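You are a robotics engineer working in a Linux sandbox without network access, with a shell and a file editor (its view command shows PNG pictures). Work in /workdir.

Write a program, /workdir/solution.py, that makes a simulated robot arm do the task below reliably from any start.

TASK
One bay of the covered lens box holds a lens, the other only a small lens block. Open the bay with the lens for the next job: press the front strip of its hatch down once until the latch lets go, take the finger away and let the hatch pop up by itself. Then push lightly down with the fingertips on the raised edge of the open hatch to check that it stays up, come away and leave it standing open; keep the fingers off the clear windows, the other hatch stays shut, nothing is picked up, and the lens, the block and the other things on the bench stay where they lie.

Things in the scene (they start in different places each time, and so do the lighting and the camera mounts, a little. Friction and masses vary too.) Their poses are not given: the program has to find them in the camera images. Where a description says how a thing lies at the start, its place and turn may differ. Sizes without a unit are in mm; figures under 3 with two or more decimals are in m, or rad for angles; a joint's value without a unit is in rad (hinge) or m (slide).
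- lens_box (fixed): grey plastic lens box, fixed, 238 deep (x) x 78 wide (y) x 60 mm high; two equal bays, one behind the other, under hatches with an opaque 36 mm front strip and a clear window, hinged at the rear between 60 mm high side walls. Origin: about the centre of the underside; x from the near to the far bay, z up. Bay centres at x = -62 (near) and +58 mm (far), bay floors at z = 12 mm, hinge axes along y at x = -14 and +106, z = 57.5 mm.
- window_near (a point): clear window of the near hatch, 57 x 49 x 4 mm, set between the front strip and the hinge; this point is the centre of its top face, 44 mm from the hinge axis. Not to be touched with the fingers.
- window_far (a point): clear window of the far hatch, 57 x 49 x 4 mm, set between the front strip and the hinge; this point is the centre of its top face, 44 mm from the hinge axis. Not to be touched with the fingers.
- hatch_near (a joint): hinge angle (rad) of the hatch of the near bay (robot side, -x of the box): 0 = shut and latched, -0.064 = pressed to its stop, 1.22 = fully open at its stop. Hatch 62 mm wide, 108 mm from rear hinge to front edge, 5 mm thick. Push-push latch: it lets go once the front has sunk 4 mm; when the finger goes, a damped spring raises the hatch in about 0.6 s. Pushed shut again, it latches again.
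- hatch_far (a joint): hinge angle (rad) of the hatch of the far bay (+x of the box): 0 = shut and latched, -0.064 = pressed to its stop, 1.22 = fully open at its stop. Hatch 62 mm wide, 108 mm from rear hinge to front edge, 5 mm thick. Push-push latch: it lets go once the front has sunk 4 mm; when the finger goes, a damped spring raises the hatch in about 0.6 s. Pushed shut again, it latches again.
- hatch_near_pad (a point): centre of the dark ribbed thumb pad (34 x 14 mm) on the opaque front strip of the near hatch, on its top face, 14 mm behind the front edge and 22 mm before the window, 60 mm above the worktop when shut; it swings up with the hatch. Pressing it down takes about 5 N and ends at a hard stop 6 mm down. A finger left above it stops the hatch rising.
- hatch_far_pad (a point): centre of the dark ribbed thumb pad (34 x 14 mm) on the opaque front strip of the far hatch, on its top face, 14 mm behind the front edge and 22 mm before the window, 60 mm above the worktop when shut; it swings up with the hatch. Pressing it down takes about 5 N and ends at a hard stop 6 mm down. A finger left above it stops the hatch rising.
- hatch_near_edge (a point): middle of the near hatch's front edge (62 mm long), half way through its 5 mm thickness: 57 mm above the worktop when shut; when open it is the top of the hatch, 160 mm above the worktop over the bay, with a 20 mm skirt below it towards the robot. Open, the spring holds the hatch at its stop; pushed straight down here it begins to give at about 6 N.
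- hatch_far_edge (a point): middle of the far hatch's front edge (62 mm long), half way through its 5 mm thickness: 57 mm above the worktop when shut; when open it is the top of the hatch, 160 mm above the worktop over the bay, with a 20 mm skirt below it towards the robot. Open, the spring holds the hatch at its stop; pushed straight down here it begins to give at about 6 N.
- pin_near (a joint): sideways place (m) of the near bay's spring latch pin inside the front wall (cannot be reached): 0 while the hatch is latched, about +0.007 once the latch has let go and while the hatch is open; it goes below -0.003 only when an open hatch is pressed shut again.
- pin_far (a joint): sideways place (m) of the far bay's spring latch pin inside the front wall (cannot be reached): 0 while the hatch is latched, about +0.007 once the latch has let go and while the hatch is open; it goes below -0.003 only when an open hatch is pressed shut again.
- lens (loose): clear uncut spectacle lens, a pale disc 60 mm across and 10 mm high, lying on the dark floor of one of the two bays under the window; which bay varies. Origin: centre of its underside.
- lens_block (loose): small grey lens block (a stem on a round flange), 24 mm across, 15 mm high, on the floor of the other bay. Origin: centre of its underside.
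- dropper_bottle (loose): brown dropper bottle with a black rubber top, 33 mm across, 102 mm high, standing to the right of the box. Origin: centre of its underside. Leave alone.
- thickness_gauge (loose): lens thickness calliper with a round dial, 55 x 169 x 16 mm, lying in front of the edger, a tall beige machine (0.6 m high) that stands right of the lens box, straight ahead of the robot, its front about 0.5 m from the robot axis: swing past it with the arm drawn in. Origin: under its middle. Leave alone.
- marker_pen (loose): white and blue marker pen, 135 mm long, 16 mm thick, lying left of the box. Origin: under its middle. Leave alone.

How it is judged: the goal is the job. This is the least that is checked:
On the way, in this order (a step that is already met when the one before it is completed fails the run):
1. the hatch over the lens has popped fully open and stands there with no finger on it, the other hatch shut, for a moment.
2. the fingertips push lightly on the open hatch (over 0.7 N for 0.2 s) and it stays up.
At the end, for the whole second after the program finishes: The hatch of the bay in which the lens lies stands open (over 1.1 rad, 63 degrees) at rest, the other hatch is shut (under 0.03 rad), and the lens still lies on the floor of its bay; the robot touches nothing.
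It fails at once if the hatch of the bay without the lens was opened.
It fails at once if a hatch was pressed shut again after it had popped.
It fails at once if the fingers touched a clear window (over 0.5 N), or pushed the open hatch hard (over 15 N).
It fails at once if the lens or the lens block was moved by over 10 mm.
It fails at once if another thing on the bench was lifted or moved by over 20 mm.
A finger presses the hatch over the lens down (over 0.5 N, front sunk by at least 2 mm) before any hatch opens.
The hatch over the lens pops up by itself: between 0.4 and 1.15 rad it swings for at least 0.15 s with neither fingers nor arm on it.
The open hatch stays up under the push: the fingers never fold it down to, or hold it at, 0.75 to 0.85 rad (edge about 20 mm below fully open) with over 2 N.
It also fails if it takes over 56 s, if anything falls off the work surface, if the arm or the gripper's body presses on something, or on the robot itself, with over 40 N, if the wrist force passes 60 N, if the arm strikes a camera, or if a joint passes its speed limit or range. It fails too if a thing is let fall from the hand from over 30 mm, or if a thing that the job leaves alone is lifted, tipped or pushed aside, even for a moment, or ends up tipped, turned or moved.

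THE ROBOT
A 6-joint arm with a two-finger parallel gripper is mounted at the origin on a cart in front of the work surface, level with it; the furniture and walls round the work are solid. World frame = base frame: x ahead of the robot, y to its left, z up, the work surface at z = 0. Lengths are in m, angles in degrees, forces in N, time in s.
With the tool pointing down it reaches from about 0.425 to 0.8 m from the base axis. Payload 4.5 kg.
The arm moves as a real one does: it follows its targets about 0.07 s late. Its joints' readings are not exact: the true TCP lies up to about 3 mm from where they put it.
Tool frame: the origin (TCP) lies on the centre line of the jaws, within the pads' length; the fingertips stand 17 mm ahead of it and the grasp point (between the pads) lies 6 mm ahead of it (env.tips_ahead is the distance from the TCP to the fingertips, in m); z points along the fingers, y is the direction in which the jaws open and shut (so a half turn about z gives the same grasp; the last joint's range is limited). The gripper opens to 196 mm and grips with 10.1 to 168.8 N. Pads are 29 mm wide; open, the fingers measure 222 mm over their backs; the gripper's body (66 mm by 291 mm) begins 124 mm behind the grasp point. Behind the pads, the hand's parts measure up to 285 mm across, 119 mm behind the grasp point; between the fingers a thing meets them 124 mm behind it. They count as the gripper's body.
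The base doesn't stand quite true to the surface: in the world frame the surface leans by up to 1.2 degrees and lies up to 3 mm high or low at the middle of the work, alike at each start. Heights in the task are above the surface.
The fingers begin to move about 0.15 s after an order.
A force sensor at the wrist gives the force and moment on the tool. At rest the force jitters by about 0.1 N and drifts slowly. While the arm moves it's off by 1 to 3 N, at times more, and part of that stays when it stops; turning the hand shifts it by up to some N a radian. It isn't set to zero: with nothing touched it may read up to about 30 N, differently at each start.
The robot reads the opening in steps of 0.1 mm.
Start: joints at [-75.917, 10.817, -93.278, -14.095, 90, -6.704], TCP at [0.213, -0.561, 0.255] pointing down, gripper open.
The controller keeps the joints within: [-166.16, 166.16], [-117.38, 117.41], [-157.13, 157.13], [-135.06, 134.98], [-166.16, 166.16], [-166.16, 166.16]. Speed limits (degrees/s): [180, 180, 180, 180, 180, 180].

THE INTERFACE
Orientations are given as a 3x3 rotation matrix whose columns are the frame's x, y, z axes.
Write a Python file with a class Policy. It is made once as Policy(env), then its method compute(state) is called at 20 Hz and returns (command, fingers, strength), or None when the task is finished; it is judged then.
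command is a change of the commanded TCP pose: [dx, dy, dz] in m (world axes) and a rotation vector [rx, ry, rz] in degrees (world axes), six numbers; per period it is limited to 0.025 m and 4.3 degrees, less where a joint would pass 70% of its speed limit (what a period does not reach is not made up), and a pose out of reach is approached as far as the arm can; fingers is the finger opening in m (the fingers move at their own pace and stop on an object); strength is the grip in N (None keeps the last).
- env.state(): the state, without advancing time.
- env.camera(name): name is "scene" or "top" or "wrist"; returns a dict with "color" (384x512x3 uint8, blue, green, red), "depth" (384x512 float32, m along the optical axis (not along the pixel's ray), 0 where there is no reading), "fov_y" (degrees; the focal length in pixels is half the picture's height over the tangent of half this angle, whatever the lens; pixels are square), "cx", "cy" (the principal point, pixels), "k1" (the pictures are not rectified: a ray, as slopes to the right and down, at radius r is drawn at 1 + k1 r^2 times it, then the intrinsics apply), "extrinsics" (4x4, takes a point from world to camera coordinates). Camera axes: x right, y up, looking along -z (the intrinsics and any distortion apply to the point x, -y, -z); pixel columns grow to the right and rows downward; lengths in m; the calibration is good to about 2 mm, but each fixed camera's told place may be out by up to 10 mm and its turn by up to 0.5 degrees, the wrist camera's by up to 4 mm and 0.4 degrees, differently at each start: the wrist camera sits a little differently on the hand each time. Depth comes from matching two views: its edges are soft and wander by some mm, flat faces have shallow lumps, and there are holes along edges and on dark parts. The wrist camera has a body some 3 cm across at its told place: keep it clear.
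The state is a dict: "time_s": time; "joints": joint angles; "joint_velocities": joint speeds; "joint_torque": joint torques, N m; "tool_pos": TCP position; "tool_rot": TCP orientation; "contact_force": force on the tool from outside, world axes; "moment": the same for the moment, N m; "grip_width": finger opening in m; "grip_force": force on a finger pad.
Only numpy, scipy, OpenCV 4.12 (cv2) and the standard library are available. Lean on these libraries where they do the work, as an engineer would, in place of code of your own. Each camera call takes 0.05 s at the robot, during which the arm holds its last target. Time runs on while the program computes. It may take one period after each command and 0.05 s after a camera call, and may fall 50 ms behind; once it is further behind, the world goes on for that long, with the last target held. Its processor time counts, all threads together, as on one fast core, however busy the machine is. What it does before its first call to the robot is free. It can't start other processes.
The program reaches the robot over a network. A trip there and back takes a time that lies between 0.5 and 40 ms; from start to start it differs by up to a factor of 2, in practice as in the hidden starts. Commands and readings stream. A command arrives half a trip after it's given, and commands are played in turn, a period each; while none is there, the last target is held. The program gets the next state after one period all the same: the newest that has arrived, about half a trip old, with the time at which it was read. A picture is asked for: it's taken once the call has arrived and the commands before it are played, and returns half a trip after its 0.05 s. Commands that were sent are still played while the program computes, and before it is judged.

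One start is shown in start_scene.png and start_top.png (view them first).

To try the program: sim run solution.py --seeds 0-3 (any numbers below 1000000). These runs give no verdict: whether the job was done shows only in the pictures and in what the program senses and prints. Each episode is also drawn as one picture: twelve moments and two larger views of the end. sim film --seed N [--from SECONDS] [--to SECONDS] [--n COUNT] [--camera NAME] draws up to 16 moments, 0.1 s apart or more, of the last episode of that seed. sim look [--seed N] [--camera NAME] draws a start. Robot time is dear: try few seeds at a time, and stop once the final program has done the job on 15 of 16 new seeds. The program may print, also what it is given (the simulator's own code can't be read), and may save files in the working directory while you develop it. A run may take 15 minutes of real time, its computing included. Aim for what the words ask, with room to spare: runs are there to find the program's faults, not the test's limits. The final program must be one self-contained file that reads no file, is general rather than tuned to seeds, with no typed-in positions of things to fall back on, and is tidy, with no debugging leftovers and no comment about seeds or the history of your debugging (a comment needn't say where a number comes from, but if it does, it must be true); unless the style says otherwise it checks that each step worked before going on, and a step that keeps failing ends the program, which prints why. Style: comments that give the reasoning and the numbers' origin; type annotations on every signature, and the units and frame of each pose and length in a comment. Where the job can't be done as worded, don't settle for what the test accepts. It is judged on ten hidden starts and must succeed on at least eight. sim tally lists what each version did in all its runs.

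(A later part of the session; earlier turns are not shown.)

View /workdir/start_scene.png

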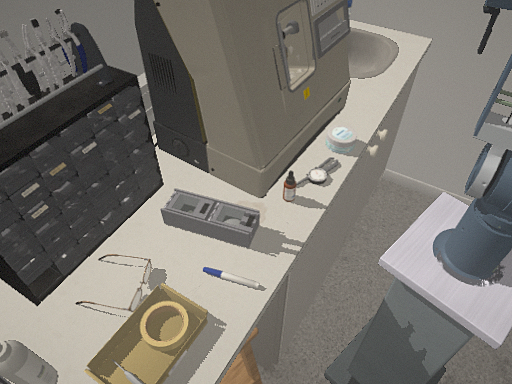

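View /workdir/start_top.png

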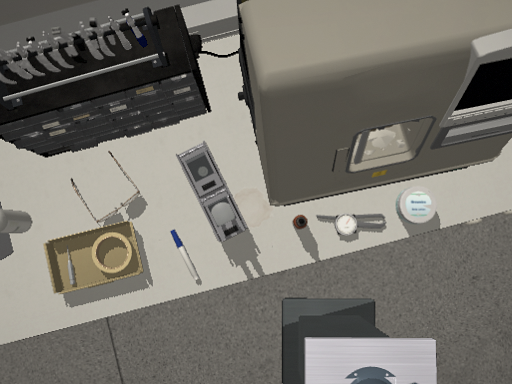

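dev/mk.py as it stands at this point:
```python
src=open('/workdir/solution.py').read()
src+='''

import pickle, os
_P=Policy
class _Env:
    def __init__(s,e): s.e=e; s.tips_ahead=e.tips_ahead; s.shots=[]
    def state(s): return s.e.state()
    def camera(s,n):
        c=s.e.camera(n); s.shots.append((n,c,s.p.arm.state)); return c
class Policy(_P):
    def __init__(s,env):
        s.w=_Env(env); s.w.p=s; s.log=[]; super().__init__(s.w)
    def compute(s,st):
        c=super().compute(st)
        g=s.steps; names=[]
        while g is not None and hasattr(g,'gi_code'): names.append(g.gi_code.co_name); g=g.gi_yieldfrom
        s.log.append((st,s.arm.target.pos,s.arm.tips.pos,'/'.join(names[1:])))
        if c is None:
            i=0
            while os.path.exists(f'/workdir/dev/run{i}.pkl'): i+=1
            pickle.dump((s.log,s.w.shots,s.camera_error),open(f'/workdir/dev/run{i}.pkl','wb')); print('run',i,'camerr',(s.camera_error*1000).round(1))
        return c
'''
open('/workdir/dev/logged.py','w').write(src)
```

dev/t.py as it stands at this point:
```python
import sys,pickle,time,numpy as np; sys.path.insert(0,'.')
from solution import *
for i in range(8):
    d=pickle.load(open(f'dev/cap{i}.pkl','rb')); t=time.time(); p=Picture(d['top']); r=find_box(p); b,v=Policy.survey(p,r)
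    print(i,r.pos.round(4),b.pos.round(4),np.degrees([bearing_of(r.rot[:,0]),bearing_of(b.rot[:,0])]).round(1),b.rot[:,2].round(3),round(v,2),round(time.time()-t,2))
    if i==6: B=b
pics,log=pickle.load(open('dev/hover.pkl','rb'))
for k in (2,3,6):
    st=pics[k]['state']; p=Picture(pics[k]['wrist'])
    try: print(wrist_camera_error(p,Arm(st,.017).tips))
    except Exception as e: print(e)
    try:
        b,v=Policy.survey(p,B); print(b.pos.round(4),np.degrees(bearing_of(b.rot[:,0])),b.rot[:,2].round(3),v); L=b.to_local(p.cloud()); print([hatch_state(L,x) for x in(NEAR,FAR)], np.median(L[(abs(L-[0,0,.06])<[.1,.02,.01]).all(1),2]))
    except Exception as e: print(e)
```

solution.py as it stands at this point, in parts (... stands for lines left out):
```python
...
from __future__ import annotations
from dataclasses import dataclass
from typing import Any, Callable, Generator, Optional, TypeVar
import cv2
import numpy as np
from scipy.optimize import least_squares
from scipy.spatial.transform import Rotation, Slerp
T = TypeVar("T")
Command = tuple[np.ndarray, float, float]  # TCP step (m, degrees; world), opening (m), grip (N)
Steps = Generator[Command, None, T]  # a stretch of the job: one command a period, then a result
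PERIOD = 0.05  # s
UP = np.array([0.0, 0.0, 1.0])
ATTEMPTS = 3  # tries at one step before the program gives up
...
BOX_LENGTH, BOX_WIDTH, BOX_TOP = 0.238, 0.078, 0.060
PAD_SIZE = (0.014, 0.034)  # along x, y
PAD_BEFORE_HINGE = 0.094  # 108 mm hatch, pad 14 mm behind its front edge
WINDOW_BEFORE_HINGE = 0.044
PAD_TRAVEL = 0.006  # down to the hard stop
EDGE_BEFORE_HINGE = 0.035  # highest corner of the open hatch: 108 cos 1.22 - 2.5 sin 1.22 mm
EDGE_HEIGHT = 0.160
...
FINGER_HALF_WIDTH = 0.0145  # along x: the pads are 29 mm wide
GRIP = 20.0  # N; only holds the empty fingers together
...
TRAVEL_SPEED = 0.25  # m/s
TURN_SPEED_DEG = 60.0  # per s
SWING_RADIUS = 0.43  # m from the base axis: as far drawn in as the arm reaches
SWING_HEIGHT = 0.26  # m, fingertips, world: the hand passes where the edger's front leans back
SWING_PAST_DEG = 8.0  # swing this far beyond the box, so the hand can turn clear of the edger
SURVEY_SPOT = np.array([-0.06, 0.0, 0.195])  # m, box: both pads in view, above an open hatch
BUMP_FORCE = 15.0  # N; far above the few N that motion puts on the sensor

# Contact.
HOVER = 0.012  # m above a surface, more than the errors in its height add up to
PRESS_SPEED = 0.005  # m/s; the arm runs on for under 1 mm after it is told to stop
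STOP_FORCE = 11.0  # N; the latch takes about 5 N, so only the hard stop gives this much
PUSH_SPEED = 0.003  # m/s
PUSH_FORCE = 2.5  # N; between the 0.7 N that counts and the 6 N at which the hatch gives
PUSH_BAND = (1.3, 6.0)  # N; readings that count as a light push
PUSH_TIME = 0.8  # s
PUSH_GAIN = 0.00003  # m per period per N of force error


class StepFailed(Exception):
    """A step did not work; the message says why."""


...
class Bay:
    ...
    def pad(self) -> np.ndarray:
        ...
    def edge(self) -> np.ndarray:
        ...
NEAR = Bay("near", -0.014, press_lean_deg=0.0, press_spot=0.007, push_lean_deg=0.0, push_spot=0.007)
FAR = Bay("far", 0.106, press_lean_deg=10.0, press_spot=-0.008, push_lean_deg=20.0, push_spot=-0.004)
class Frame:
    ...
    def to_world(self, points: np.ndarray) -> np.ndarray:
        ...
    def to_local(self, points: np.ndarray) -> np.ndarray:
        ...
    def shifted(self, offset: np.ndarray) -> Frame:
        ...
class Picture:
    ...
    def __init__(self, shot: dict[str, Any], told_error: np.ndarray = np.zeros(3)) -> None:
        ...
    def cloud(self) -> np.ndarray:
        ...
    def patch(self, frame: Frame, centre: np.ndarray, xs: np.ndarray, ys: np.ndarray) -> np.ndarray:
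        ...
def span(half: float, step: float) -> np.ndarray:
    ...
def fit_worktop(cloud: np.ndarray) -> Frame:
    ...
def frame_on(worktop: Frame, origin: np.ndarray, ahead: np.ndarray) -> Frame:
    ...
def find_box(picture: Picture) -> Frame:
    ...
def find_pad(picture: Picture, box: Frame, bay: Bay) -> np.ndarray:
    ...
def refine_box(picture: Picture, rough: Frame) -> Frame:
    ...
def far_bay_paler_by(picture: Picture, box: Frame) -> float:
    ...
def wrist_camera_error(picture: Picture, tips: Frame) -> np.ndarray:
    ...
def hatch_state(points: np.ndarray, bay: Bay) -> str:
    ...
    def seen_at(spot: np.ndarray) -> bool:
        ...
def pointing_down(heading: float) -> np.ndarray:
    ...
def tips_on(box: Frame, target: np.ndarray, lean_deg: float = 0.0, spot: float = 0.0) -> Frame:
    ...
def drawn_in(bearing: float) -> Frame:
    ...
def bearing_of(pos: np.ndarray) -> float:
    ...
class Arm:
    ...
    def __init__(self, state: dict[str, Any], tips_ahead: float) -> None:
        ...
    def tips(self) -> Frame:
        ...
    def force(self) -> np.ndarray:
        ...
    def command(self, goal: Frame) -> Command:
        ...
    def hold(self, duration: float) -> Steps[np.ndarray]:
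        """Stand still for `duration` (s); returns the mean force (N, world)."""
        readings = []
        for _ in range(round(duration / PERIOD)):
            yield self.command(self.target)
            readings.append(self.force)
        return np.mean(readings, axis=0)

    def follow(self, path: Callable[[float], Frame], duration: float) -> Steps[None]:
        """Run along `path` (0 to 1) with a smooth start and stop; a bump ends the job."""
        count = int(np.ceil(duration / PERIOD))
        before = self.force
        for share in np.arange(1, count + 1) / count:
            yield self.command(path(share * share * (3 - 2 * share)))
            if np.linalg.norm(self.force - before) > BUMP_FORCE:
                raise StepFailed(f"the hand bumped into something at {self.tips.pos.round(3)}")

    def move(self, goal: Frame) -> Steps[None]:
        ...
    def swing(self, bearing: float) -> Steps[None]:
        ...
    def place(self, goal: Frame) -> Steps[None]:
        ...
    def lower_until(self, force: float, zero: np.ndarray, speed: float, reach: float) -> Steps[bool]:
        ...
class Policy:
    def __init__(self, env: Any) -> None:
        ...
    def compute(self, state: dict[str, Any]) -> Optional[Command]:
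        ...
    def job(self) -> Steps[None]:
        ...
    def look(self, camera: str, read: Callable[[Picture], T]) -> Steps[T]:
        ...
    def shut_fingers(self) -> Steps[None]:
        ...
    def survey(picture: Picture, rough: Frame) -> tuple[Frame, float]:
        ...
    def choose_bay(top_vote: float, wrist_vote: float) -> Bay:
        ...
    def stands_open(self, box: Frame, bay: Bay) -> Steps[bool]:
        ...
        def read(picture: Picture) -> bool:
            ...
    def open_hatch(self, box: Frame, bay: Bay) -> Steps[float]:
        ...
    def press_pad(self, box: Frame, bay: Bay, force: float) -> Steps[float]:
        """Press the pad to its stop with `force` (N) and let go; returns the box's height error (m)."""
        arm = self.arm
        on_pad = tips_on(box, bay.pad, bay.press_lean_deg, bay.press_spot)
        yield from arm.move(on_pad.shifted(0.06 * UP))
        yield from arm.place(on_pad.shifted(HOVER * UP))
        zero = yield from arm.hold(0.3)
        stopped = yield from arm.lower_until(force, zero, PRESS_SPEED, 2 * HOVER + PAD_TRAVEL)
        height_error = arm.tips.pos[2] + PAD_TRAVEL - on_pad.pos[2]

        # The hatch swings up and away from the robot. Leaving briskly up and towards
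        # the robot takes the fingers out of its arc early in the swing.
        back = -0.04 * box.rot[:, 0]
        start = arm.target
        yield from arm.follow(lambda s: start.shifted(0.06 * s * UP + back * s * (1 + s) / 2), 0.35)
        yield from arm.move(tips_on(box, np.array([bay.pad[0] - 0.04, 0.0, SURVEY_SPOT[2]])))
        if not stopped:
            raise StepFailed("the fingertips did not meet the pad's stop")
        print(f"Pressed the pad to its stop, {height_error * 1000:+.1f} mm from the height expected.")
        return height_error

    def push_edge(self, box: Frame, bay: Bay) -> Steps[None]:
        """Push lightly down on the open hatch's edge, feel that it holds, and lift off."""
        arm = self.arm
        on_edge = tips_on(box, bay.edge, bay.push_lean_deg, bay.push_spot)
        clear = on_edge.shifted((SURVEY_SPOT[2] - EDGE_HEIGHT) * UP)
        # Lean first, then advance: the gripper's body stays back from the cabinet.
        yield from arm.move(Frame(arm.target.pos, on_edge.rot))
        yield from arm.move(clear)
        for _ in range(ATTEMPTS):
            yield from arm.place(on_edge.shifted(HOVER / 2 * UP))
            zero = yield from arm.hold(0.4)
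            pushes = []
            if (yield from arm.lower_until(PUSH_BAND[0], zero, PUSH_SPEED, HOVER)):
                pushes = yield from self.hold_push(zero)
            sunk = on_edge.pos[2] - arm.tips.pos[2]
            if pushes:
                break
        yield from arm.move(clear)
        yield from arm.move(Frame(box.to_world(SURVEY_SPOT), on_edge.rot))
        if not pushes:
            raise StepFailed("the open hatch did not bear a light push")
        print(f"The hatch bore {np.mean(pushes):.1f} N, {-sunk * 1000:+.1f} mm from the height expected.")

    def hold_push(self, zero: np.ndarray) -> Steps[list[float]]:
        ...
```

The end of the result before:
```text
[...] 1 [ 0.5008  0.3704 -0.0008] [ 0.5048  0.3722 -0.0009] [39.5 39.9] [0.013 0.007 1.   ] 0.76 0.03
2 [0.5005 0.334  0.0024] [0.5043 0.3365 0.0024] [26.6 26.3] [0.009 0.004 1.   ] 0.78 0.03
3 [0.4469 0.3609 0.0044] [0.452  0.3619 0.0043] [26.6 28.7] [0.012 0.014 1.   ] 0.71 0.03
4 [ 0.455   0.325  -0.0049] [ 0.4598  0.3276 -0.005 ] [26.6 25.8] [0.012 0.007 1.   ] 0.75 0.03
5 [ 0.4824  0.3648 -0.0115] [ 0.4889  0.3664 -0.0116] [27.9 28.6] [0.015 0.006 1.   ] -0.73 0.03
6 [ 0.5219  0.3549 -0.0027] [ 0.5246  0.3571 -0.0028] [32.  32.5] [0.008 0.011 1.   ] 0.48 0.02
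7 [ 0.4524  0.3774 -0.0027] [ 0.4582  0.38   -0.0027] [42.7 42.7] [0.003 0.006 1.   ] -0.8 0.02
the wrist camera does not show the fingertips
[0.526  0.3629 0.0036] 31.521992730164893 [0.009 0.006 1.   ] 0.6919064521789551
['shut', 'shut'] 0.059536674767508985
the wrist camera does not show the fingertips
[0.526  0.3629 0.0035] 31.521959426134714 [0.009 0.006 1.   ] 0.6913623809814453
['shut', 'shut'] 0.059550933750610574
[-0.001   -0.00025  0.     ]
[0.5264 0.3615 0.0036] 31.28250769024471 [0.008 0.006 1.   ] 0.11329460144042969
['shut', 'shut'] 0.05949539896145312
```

```bash
cd /workdir; python3 dev/mk.py; sim run dev/logged.py --seeds 0; sim run dev/logged.py --seeds 6; cat > dev/tr.py <<'E'
import sys,pickle,numpy as np
log,shots,_=pickle.load(open(f'dev/run{sys.argv[1]}.pkl','rb'))
z=None
for i,(st,tg,tp,n) in enumerate(log):
    if n.endswith('lower_until') and not log[i-1][3].endswith('lower_until'): z=np.mean([l[0]['contact_force'] for l in log[i-5:i]],0); k=i
    near=any(('lower_until' in l[3] or 'hold_push' in l[3]) for l in log[max(0,i-10):i+1])
    if near and (i%4==0 or np.linalg.norm(st['contact_force']-z)>.8 or 'lower' not in n): print(f"{st['time_s']:.2f} {tg[2]*1000:.2f} {tp[2]*1000:.2f}",(st['contact_force']-z).round(1),n.split('/')[-1])
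E
python3 dev/tr.py 0; python3 dev/tr.py 1
```

```text
seed 0: ran (16.2 s)
  peaks (forces smoothed over 0.04 s; joint_speed as a share of its limit): {'wrist_N': 15.72, 'joint_speed': 0.39}
  printed:
    The lens is in the far bay (far bay paler by +0.75 from the top, +0.78 from the wrist).
    Stopped: the hand bumped into something at [0.515 0.386 0.056].
    run 0 camerr [-2.5 -0.6  0. ]
seed 0 drawn, picture: /workdir/pics/film_10_0.png
1 run
seed 6: ran (16.79 s)
  peaks (forces smoothed over 0.04 s; joint_speed as a share of its limit): {'wrist_N': 15.88, 'joint_speed': 0.37}
  printed:
    The lens is in the far bay (far bay paler by +0.49 from the top, +0.69 from the wrist).
    Stopped: the hand bumped into something at [0.543 0.374 0.056].
    run 1 camerr [-1.  -0.1  0. ]
seed 6 drawn, picture: /workdir/pics/film_11_6.png
1 run
10.99 73.19 73.69 [-0.2  0.1  0.1] lower_until
11.19 72.19 72.56 [-0.2  0.1 -0.2] lower_until
11.39 71.19 71.47 [-0.2 -0.1 -0. ] lower_until
11.59 70.19 70.45 [-0.1  0.1  0. ] lower_until
11.79 69.19 69.45 [ 0.1 -0.  -0.5] lower_until
11.99 68.19 68.45 [ 0.2  0.1 -0.1] lower_until
12.19 67.19 67.45 [ 0.1 -0.1 -0.3] lower_until
12.39 66.19 66.45 [ 0.   0.2 -0.2] lower_until
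12.59 65.19 65.45 [-0.1  0.2 -0.2] lower_until
12.79 64.19 64.45 [ 0.1  0.3 -0.1] lower_until
12.99 63.19 63.45 [ 0.2 -0.1  0.2] lower_until
13.19 62.19 62.45 [ 0.2  0.1 -0.1] lower_until
13.39 61.19 61.45 [ 0.1 -0.1  0.2] lower_until
13.44 60.94 61.32 [-2.3 -1.3  3.2] lower_until
13.49 60.69 61.16 [-3.4 -2.1  4.3] lower_until
13.54 60.44 60.93 [-3.2 -2.   4.3] lower_until
13.59 60.19 60.66 [-3.  -2.1  4.1] lower_until
13.64 59.94 60.39 [-3.  -2.3  4. ] lower_until
13.69 59.69 60.11 [-2.8 -2.   4.4] lower_until
13.74 59.44 59.83 [-2.8 -2.2  4.3] lower_until
13.79 59.19 59.55 [-3.  -2.4  4.3] lower_until
13.84 58.94 59.28 [-2.9 -2.3  4.2] lower_until
13.89 58.69 59.01 [-2.8 -2.1  4.2] lower_until
13.94 58.44 58.75 [-3.  -2.2  4.3] lower_until
13.99 58.19 58.49 [-3.  -2.2  4.6] lower_until
14.04 57.94 58.23 [-2.9 -2.   4.3] lower_until
14.09 57.69 57.97 [-2.9 -2.2  4.3] lower_until
14.14 57.44 57.73 [-2.9 -2.3  4.3] lower_until
14.19 57.19 57.47 [-2.9 -2.4  4.6] lower_until
14.24 56.94 57.22 [-2.8 -2.3  4.6] lower_until
14.29 56.69 56.97 [-2.8 -2.1  4.5] lower_until
14.34 56.44 56.72 [-3.  -2.3  4.5] lower_until
14.39 56.19 56.47 [-2.8 -2.3  4.5] lower_until
14.44 55.94 56.22 [-2.7 -2.2  4.4] lower_until
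14.49 55.69 55.97 [-2.7 -2.2  4.5] lower_until
14.54 55.44 55.72 [-2.7 -2.4  4.5] lower_until
14.59 55.19 55.48 [-2.7 -2.1  4.3] lower_until
14.64 54.94 55.23 [-2.7 -2.4  4.3] lower_until
14.69 54.69 54.98 [-2.6 -2.1  4.4] lower_until
14.74 54.44 54.83 [-5.3 -4.1  8.2] lower_until
14.79 57.78 54.74 [-8.  -6.1 12.1] follow
14.84 66.40 54.73 [-5.9 -4.5 10.9] follow
14.89 66.40 56.42 [ 4.8  2.7 -1.3] 
10.78 76.99 77.24 [-0.   0.1  0.1] lower_until
10.98 75.99 76.62 [-0.4  0.1  0. ] lower_until
11.18 74.99 75.40 [ 0.  -0.1 -0.2] lower_until
11.38 73.99 74.34 [-0.1  0.1  0.1] lower_until
11.58 72.99 73.32 [ 0.2 -0.1  0. ] lower_until
11.78 71.99 72.32 [0.1 0.1 0.2] lower_until
11.98 70.99 71.32 [-0.2  0.   0.1] lower_until
12.18 69.99 70.32 [-0.1  0.1 -0. ] lower_until
12.38 68.99 69.32 [-0.2 -0.2  0.2] lower_until
12.58 67.99 68.32 [-0.  -0.2  0.1] lower_until
12.78 66.99 67.32 [-0.1 -0.1 -0. ] lower_until
12.98 65.99 66.32 [ 0.   0.  -0.2] lower_until
13.18 64.99 65.32 [ 0.1  0.  -0.1] lower_until
13.38 63.99 64.32 [ 0.1  0.  -0.2] lower_until
13.58 62.99 63.32 [-0.1  0.1 -0. ] lower_until
13.78 61.99 62.31 [-0.  -0.1 -0. ] lower_until
13.98 60.99 61.32 [-0.1  0.1 -0.1] lower_until
14.03 60.74 61.18 [-2.1 -1.2  2.9] lower_until
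14.08 60.49 61.04 [-3.4 -2.1  4.2] lower_until
14.13 60.24 60.81 [-3.4 -1.9  4.3] lower_until
14.18 59.99 60.54 [-3.1 -1.8  4.3] lower_until
14.23 59.74 60.27 [-3.1 -1.8  4.1] lower_until
14.28 59.49 59.99 [-3.3 -1.8  4.2] lower_until
14.33 59.24 59.71 [-3.2 -1.8  4.2] lower_until
14.38 58.99 59.43 [-3.2 -1.8  4.3] lower_until
14.43 58.74 59.16 [-3.  -1.7  4.2] lower_until
14.48 58.49 58.89 [-3.  -1.7  4.3] lower_until
14.53 58.24 58.62 [-3.2 -1.9  4.4] lower_until
14.58 57.99 58.36 [-2.9 -1.8  4.4] lower_until
14.63 57.74 58.10 [-3.  -1.8  4.4] lower_until
14.68 57.49 57.84 [-2.9 -2.   4.5] lower_until
14.73 57.24 57.60 [-3.2 -2.1  4.9] lower_until
14.78 56.99 57.35 [-3.3 -1.9  4.6] lower_until
14.83 56.74 57.09 [-3.  -2.3  4.6] lower_until
14.88 56.49 56.84 [-3.  -2.   4.8] lower_until
14.93 56.24 56.59 [-3.1 -2.   4.6] lower_until
14.98 55.99 56.34 [-3.  -2.   4.6] lower_until
15.03 55.74 56.09 [-2.8 -2.   4.7] lower_until
15.08 55.49 55.84 [-2.9 -2.   4.8] lower_until
15.13 55.24 55.59 [-2.6 -1.7  4.6] lower_until
15.18 54.99 55.35 [-2.8 -1.8  4.5] lower_until
15.23 54.74 55.10 [-2.6 -2.   4.8] lower_until
15.28 54.49 54.85 [-2.8 -1.7  4.6] lower_until
15.33 54.24 54.71 [-5.9 -3.7  8.7] lower_until
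15.38 57.57 54.62 [-8.6 -5.  12.3] follow
15.43 66.18 54.61 [-6.3 -3.5 11.3] follow
15.48 66.18 56.26 [ 4.5  2.6 -1.4]
```

```bash
cd /workdir; python3 - <<'E'
s=open('solution.py').read()
def rep(a,b):
    global s
    assert s.count(a)==1,a
    s=s.replace(a,b)
rep('''duration: float) -> Steps[None]:
        """Run along `path` (0 to 1) with a smooth start and stop; a bump ends the job."""''','''duration: float, bump: float = BUMP_FORCE) -> Steps[None]:
        """Run along `path` (0 to 1), starting and stopping smoothly; a force change of `bump` (N) ends the job."""''')
rep("before) > BUMP_FORCE:","before) > bump:")
rep('''        # the robot takes the fingers out of its arc early in the swing.
''','''        # the robot takes the fingers out of its arc early in the swing. The drop in force
        # on leaving is no bump.
''')
rep("back * s * (1 + s) / 2), 0.35)","back * s * (1 + s) / 2), 0.35, bump=np.inf)")
rep('''HOVER = 0.012  # m above a surface, more than the errors in its height add up to
''','''PRESS_HOVER = 0.012  # m above the pad, more than the camera's and the arm's errors together
''')
rep('''PUSH_SPEED = 0.003  # m/s
''','''PUSH_HOVER = 0.004  # m above the edge, whose height is well known once the pad has been felt
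PUSH_SPEED = 0.001  # m/s; contact measures about 30 N/mm, so 1.5 N a period
''')
rep("PUSH_GAIN = 0.00003  # m per period per N of force error","PUSH_GAIN = 0.000006  # m per N; takes up a fifth of the force error a period, stable with the lag")
rep("on_pad.shifted(HOVER * UP)","on_pad.shifted(PRESS_HOVER * UP)")
rep("2 * HOVER + PAD","2 * PRESS_HOVER + PAD")
rep("HOVER / 2 * UP","PUSH_HOVER * UP")
rep("PUSH_SPEED, HOVER)","PUSH_SPEED, 2 * PUSH_HOVER)")
open('solution.py','w').write(s)
E
python3 dev/mk.py; sim run dev/logged.py --seeds 6;sim run dev/logged.py --seeds 1;  python3 dev/tr.py 2 | tail -n 75; python3 dev/tr.py 3 | tail -n 110
```

```text
seed 6: ran (29.56 s)
  peaks (forces smoothed over 0.04 s; joint_speed as a share of its limit): {'wrist_N': 15.88, 'joint_speed': 0.69}
  printed:
    The lens is in the far bay (far bay paler by +0.49 from the top, +0.69 from the wrist).
    Pressed the pad to its stop, -4.0 mm from the height expected.
    The hatch bore 3.3 N, +0.4 mm from the height expected.
    Done: the far hatch stands open.
    run 2 camerr [-1.  -0.1  0. ]
seed 6 drawn, picture: /workdir/pics/film_12_6.png
1 run
seed 1: ran (28.92 s)
  peaks (forces smoothed over 0.04 s; joint_speed as a share of its limit): {'wrist_N': 18.87, 'joint_speed': 0.36}
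  printed:
    The lens is in the near bay (far bay paler by -0.76 from the top, -0.64 from the wrist).
    Pressed the pad to its stop, -0.4 mm from the height expected.
    The hatch bore 2.6 N, +0.1 mm from the height expected.
    Done: the near hatch stands open.
    run 3 camerr [-1.8 -4.2  0. ]
seed 1 drawn, picture: /workdir/pics/film_13_1.png
1 run
14.38 58.99 59.43 [-3.2 -1.8  4.3] lower_until
14.43 58.74 59.16 [-3.  -1.7  4.2] lower_until
14.48 58.49 58.89 [-3.  -1.7  4.3] lower_until
14.53 58.24 58.62 [-3.2 -1.9  4.4] lower_until
14.58 57.99 58.36 [-2.9 -1.8  4.4] lower_until
14.63 57.74 58.10 [-3.  -1.8  4.4] lower_until
14.68 57.49 57.84 [-2.9 -2.   4.5] lower_until
14.73 57.24 57.60 [-3.2 -2.1  4.9] lower_until
14.78 56.99 57.35 [-3.3 -1.9  4.6] lower_until
14.83 56.74 57.09 [-3.  -2.3  4.6] lower_until
14.88 56.49 56.84 [-3.  -2.   4.8] lower_until
14.93 56.24 56.59 [-3.1 -2.   4.6] lower_until
14.98 55.99 56.34 [-3.  -2.   4.6] lower_until
15.03 55.74 56.09 [-2.8 -2.   4.7] lower_until
15.08 55.49 55.84 [-2.9 -2.   4.8] lower_until
15.13 55.24 55.59 [-2.6 -1.7  4.6] lower_until
15.18 54.99 55.35 [-2.8 -1.8  4.5] lower_until
15.23 54.74 55.10 [-2.6 -2.   4.8] lower_until
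15.28 54.49 54.85 [-2.8 -1.7  4.6] lower_until
15.33 54.24 54.71 [-5.9 -3.7  8.7] lower_until
15.38 57.57 54.62 [-8.6 -5.  12.3] follow
15.43 66.18 54.61 [-6.3 -3.5 11.3] follow
15.48 77.97 56.26 [ 4.5  2.6 -1.4] follow
15.53 90.83 61.83 [ 3.9  2.1 -2.9] follow
15.58 102.65 71.52 [ 3.   2.5 -2.7] follow
15.63 111.30 83.71 [ 1.6  1.  -0.8] follow
15.68 114.66 96.25 [-0.   0.2  2.1] follow
15.73 116.62 106.71 [-3.2 -1.4  4.9] follow
15.78 121.99 112.92 [-3.3 -2.4  3.1] follow
15.83 130.01 115.46 [-1.4 -1.2 -1.1] follow
20.04 163.46 163.61 [0.  0.1 0.1] lower_until
20.24 163.26 163.70 [ 0.1 -0.2  0.2] lower_until
20.44 163.06 163.94 [0.1 0.1 0.1] lower_until
20.64 162.86 164.15 [-0.2 -0.   0. ] lower_until
20.84 162.66 163.86 [-0.  -0.1  0. ] lower_until
21.04 162.46 163.19 [-0.1 -0.2 -0.1] lower_until
21.24 162.26 162.84 [ 0.  -0.1 -0.1] lower_until
21.44 162.06 162.59 [ 0.2 -0.1 -0.1] lower_until
21.64 161.86 162.38 [-0.1 -0.1  0.1] lower_until
21.84 161.66 162.18 [-0.1 -0.1  0. ] lower_until
22.04 161.46 161.97 [-0.  -0.1 -0.2] lower_until
22.24 161.26 161.78 [-0.2  0.   0. ] lower_until
22.44 161.06 161.57 [-0.1 -0.   0.1] lower_until
22.64 160.86 161.38 [-0.2  0.  -0.3] lower_until
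22.84 160.66 161.17 [-0.1  0.2 -0.1] lower_until
23.04 160.46 160.97 [-0.   0.  -0.1] lower_until
23.24 160.26 160.77 [-0.  -0.2 -0.1] lower_until
23.44 160.06 160.58 [-0.1 -0.  -0.3] lower_until
23.64 159.86 160.45 [-0.9 -0.4  1. ] lower_until
23.69 159.81 160.44 [-1.5 -0.8  1.2] lower_until
23.74 159.81 160.44 [-1.9 -0.8  1.8] hold_push
23.79 159.81 160.43 [-2.4 -1.3  2.4] hold_push
23.84 159.81 160.43 [-2.7 -1.   2.6] hold_push
23.89 159.81 160.43 [-2.5 -1.4  2.6] hold_push
23.94 159.81 160.42 [-2.7 -1.5  2.9] hold_push
23.99 159.81 160.42 [-3.1 -1.5  3.1] hold_push
24.04 159.82 160.42 [-3.1 -1.6  3.3] hold_push
24.09 159.82 160.41 [-3.1 -1.8  3.4] hold_push
24.14 159.83 160.42 [-3.1 -1.5  3.7] hold_push
24.19 159.84 160.41 [-3.1 -1.5  3.9] hold_push
24.24 159.85 160.41 [-3.1 -1.6  3.9] hold_push
24.29 159.86 160.41 [-3.2 -1.6  3.9] hold_push
24.34 159.86 160.41 [-3.  -1.6  4.1] hold_push
24.39 159.87 160.41 [-3.3 -1.7  4. ] hold_push
24.44 159.88 160.41 [-3.3 -1.8  3.9] hold_push
24.49 160.87 160.41 [-3.2 -1.7  3.9] follow
24.54 163.54 160.41 [-3.2 -1.6  4.1] follow
24.59 167.47 160.43 [1.2 0.4 1.5] follow
24.64 172.25 160.90 [-0.3  0.1 -2.3] follow
24.69 177.45 163.54 [-0.5 -0.1 -2.5] follow
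24.74 182.65 168.36 [-0.7 -0.  -1.4] follow
24.79 187.43 174.20 [-0.9 -0.1 -0.5] follow
24.84 191.36 180.10 [ 0.   0.4 -0.1] follow
24.89 194.03 185.46 [0.3 0.1 0.4] follow
24.94 195.02 190.05 [ 0.4 -0.1  0.9] follow
11.39 72.56 73.05 [0.2 0.1 0.4] lower_until
11.59 71.56 72.02 [-0.2 -0.2  0. ] lower_until
11.79 70.56 71.07 [-0.  -0.1 -0.1] lower_until
11.99 69.56 70.09 [ 0.2 -0.4  0.2] lower_until
12.19 68.56 69.10 [-0.2 -0.1  0.2] lower_until
12.39 67.56 68.10 [ 0.1 -0.3  0. ] lower_until
12.59 66.56 67.10 [-0.1  0.3  0.3] lower_until
12.79 65.56 66.10 [-0.3  0.1  0.3] lower_until
12.99 64.56 65.10 [ 0.  -0.   0.3] lower_until
13.19 63.56 64.11 [-0.3 -0.   0.1] lower_until
13.39 62.56 63.10 [-0.2  0.1  0.1] lower_until
13.59 61.56 62.10 [-0.  -0.2  0.3] lower_until
13.74 60.81 61.37 [-1.4 -1.   3.3] lower_until
13.79 60.56 61.18 [-2.9 -1.6  4.5] lower_until
13.84 60.31 60.95 [-3.1 -1.8  4.5] lower_until
13.89 60.06 60.69 [-3.1 -1.9  4.5] lower_until
13.94 59.81 60.43 [-3.2 -1.8  4.6] lower_until
13.99 59.56 60.17 [-3.  -1.9  4.8] lower_until
14.04 59.31 59.90 [-3.2 -2.   5. ] lower_until
14.09 59.06 59.64 [-3.3 -2.   5. ] lower_until
14.14 58.81 59.38 [-3.4 -2.   4.9] lower_until
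14.19 58.56 59.12 [-3.2 -2.1  5.2] lower_until
14.24 58.31 58.86 [-3.3 -1.9  5. ] lower_until
14.29 58.06 58.61 [-3.2 -1.8  5.1] lower_until
14.34 57.81 58.35 [-3.4 -2.   5. ] lower_until
14.39 57.56 58.10 [-3.4 -2.3  5.1] lower_until
14.44 57.31 57.85 [-3.6 -2.2  4.8] lower_until
14.49 57.06 57.60 [-3.4 -2.3  5.2] lower_until
14.54 56.81 57.35 [-3.4 -2.1  5.2] lower_until
14.59 56.56 57.10 [-3.4 -2.2  5. ] lower_until
14.64 56.31 56.85 [-3.5 -2.1  5.2] lower_until
14.69 56.06 56.61 [-3.3 -2.4  4.9] lower_until
14.74 55.81 56.36 [-3.4 -2.3  5.3] lower_until
14.79 55.56 56.11 [-3.2 -2.4  5.1] lower_until
14.84 55.31 55.86 [-3.2 -2.1  5.2] lower_until
14.89 55.06 55.62 [-3.1 -2.2  4.9] lower_until
14.94 54.81 55.41 [-5.7 -3.4  9.1] lower_until
14.99 58.15 55.28 [-9.5 -5.7 15.3] follow
15.04 66.75 55.29 [-7.8 -4.8 13.1] follow
15.09 78.54 57.19 [ 4.7  2.6 -0.6] follow
15.14 91.39 63.05 [ 3.7  2.  -2.3] follow
15.19 103.21 72.79 [ 1.5  0.9 -3.4] follow
15.24 111.86 85.27 [ 1.5  0.9 -0.1] follow
15.29 115.21 97.77 [-1.3 -0.   2.1] follow
15.34 117.50 107.86 [-3.2 -2.4  4.2] follow
15.39 123.72 113.73 [-3.  -2.1  3.2] follow
15.44 132.87 116.50 [-1.3 -1.  -1.4] follow
19.25 164.89 165.04 [-0.  -0.3  0.3] lower_until
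19.45 164.69 165.18 [ 0.  -0.4  0.1] lower_until
19.65 164.49 165.08 [ 0.  -0.2 -0. ] lower_until
19.85 164.29 164.95 [-0.1 -0.2  0.1] lower_until
20.05 164.09 164.77 [-0.2 -0.1  0. ] lower_until
20.25 163.89 164.33 [ 0.  -0.2 -0. ] lower_until
20.45 163.69 164.05 [ 0.1 -0.  -0.2] lower_until
20.65 163.49 163.83 [-0.  -0.2 -0.1] lower_until
20.85 163.29 163.63 [-0.1 -0.3  0. ] lower_until
21.05 163.09 163.42 [-0.  -0.2  0.1] lower_until
21.25 162.89 163.22 [ 0.2 -0.3  0. ] lower_until
21.45 162.69 163.02 [-0.1 -0.2  0.1] lower_until
21.65 162.49 162.83 [-0.1 -0.1  0.1] lower_until
21.85 162.29 162.62 [ 0.  -0.2  0.2] lower_until
22.05 162.09 162.42 [ 0.1 -0.4  0.1] lower_until
22.25 161.89 162.22 [ 0.1 -0.1  0.1] lower_until
22.45 161.69 162.02 [ 0.  -0.2  0. ] lower_until
22.65 161.49 161.82 [-0.1 -0.2  0.1] lower_until
22.85 161.29 161.62 [ 0.1 -0.3  0. ] lower_until
23.05 161.09 161.42 [-0.1  0.1  0.1] lower_until
23.25 160.89 161.22 [-0.  -0.2  0.3] lower_until
23.45 160.69 161.03 [-0.   0.1  0.3] lower_until
23.55 160.59 160.95 [-0.1 -0.1  0.9] lower_until
23.60 160.54 160.93 [-0.3 -0.3  1.1] lower_until
23.65 160.53 160.90 [-0.8 -0.4  1.4] hold_push
23.70 160.53 160.88 [-0.9 -0.4  1.7] hold_push
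23.75 160.52 160.87 [-0.9 -0.5  2. ] hold_push
23.80 160.52 160.87 [-1.  -0.5  2.2] hold_push
23.85 160.52 160.86 [-1.  -0.7  2.3] hold_push
23.90 160.52 160.86 [-1.  -0.7  2.4] hold_push
23.95 160.52 160.85 [-1.  -0.4  2.5] hold_push
24.00 160.52 160.85 [-1.1 -0.4  2.7] hold_push
24.05 160.52 160.84 [-1.2 -0.7  2.6] hold_push
24.10 160.53 160.84 [-1.2 -0.8  2.9] hold_push
24.15 160.53 160.84 [-1.  -0.7  2.7] hold_push
24.20 160.53 160.84 [-1.1 -0.7  3. ] hold_push
24.25 160.53 160.83 [-1.1 -0.6  3. ] hold_push
24.30 160.54 160.83 [-1.  -0.8  3.2] hold_push
24.35 160.54 160.83 [-1.2 -0.7  3.3] hold_push
24.40 161.53 160.83 [-1.  -0.7  3. ] follow
24.45 164.20 160.83 [-1.2 -0.7  3.1] follow
24.50 168.13 160.89 [1.7 0.5 0.4] follow
24.55 172.91 161.95 [ 0.1 -0.1 -2.3] follow
24.60 178.11 164.94 [-0.5 -0.2 -2.1] follow
24.65 183.31 169.65 [-0.1  0.6 -1.2] follow
24.70 188.09 175.06 [ 0.1  0.6 -0.2] follow
24.75 192.03 180.48 [ 0.6  0.4 -0.7] follow
24.80 194.70 185.57 [0.2 0.2 0.2] follow
24.85 195.68 189.95 [ 0.3 -0.2  1.3] follow
```

```bash
cd /workdir; sim film --seed 6 --from 15.2 --to 16.7 --n 16 --camera scene; sim film --seed 6 --from 17 --to 26 --n 9 --camera top;  sim film --seed 1 --from 14.8 --to 16.3 --n 16 --camera scene; cat > dev/t.py <<'E'
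import pickle,numpy as np
for r in (2,3):
    log,_,_=pickle.load(open(f'dev/run{r}.pkl','rb'))
    v=np.array([abs(l[0]['joint_velocities']) for l in log]);q=np.array([l[0]['joints'] for l in log])
    for j in range(6): k=v[:,j].argmax(); print(j,v[k,j].round(),log[k][0]['time_s'],log[k][3],q[:,j].min().round(),q[:,j].max().round())
E
python3 dev/t.py
```

View /workdir/pics/film_12_6.png

```text
picture: /workdir/pics/part_0_6.png
picture: /workdir/pics/part_1_6.png
picture: /workdir/pics/part_2_1.png
0 60.0 4.025 swing/follow -79.0 33.0
1 50.0 15.6333 open_hatch/press_pad/follow -17.0 32.0
2 81.0 26.1917 stands_open/place/move/follow -128.0 -93.0
3 124.0 26.1417 stands_open/place/move/follow -63.0 -7.0
4 4.0 26.1417 stands_open/place/move/follow 90.0 91.0
5 59.0 6.475 move/follow -95.0 -7.0
0 60.0 4.075 swing/follow -79.0 35.0
1 64.0 15.2417 open_hatch/press_pad/follow -17.0 11.0
2 47.0 9.1417 open_hatch/press_pad/move/follow -135.0 -93.0
3 61.0 15.2417 open_hatch/press_pad/follow -55.0 -7.0
4 1.0 9.1417 open_hatch/press_pad/move/follow 90.0 90.0
5 59.0 6.475 move/follow -96.0 -7.0
```

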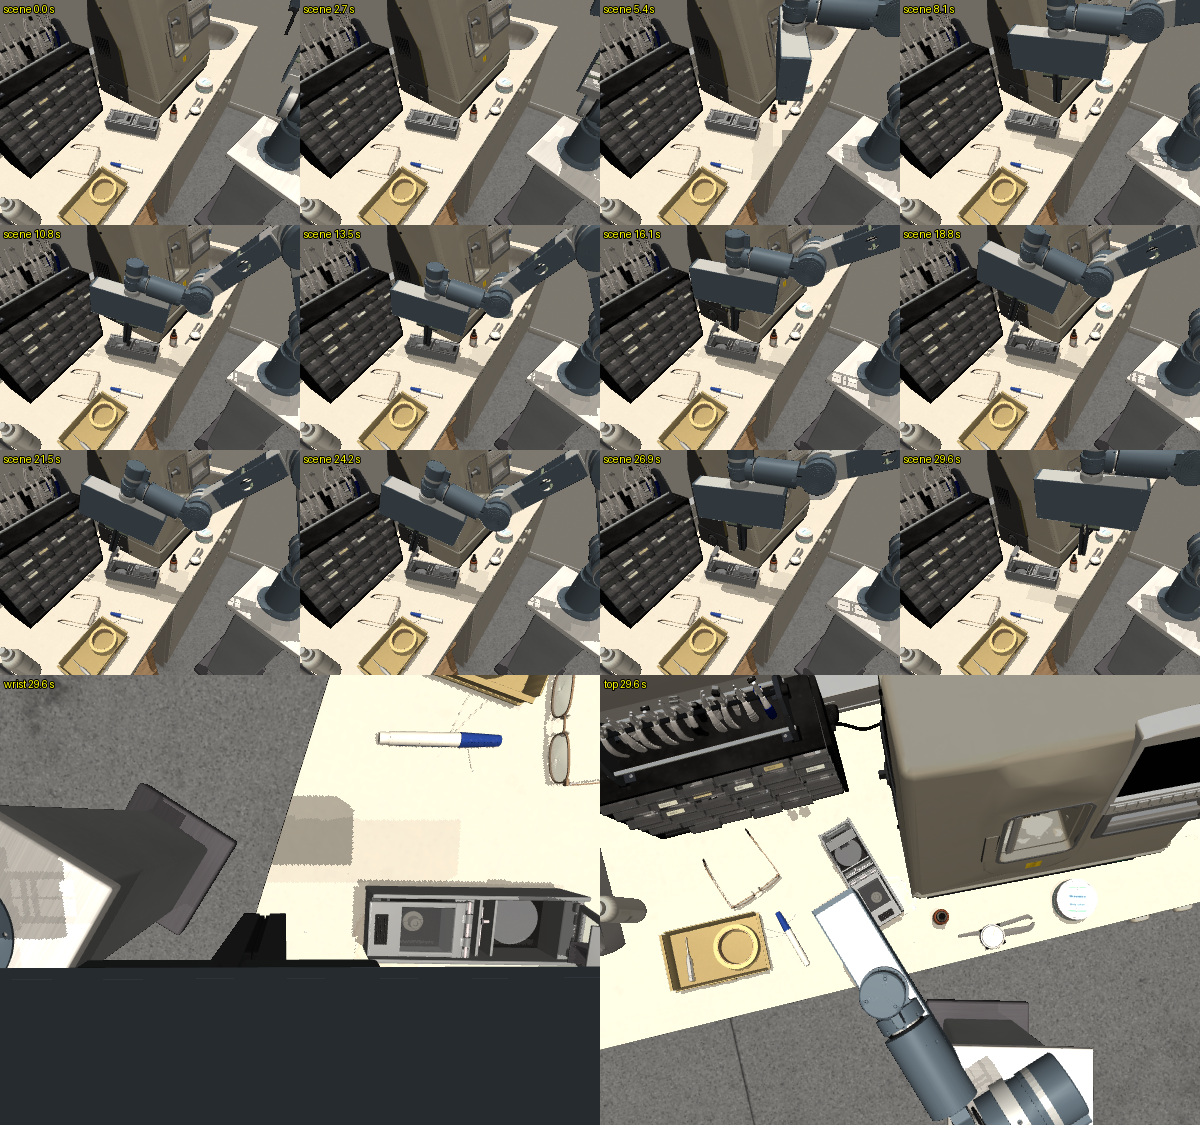

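View /workdir/pics/part_0_6.png

View /workdir/pics/part_2_1.png

View /workdir/pics/part_1_6.png

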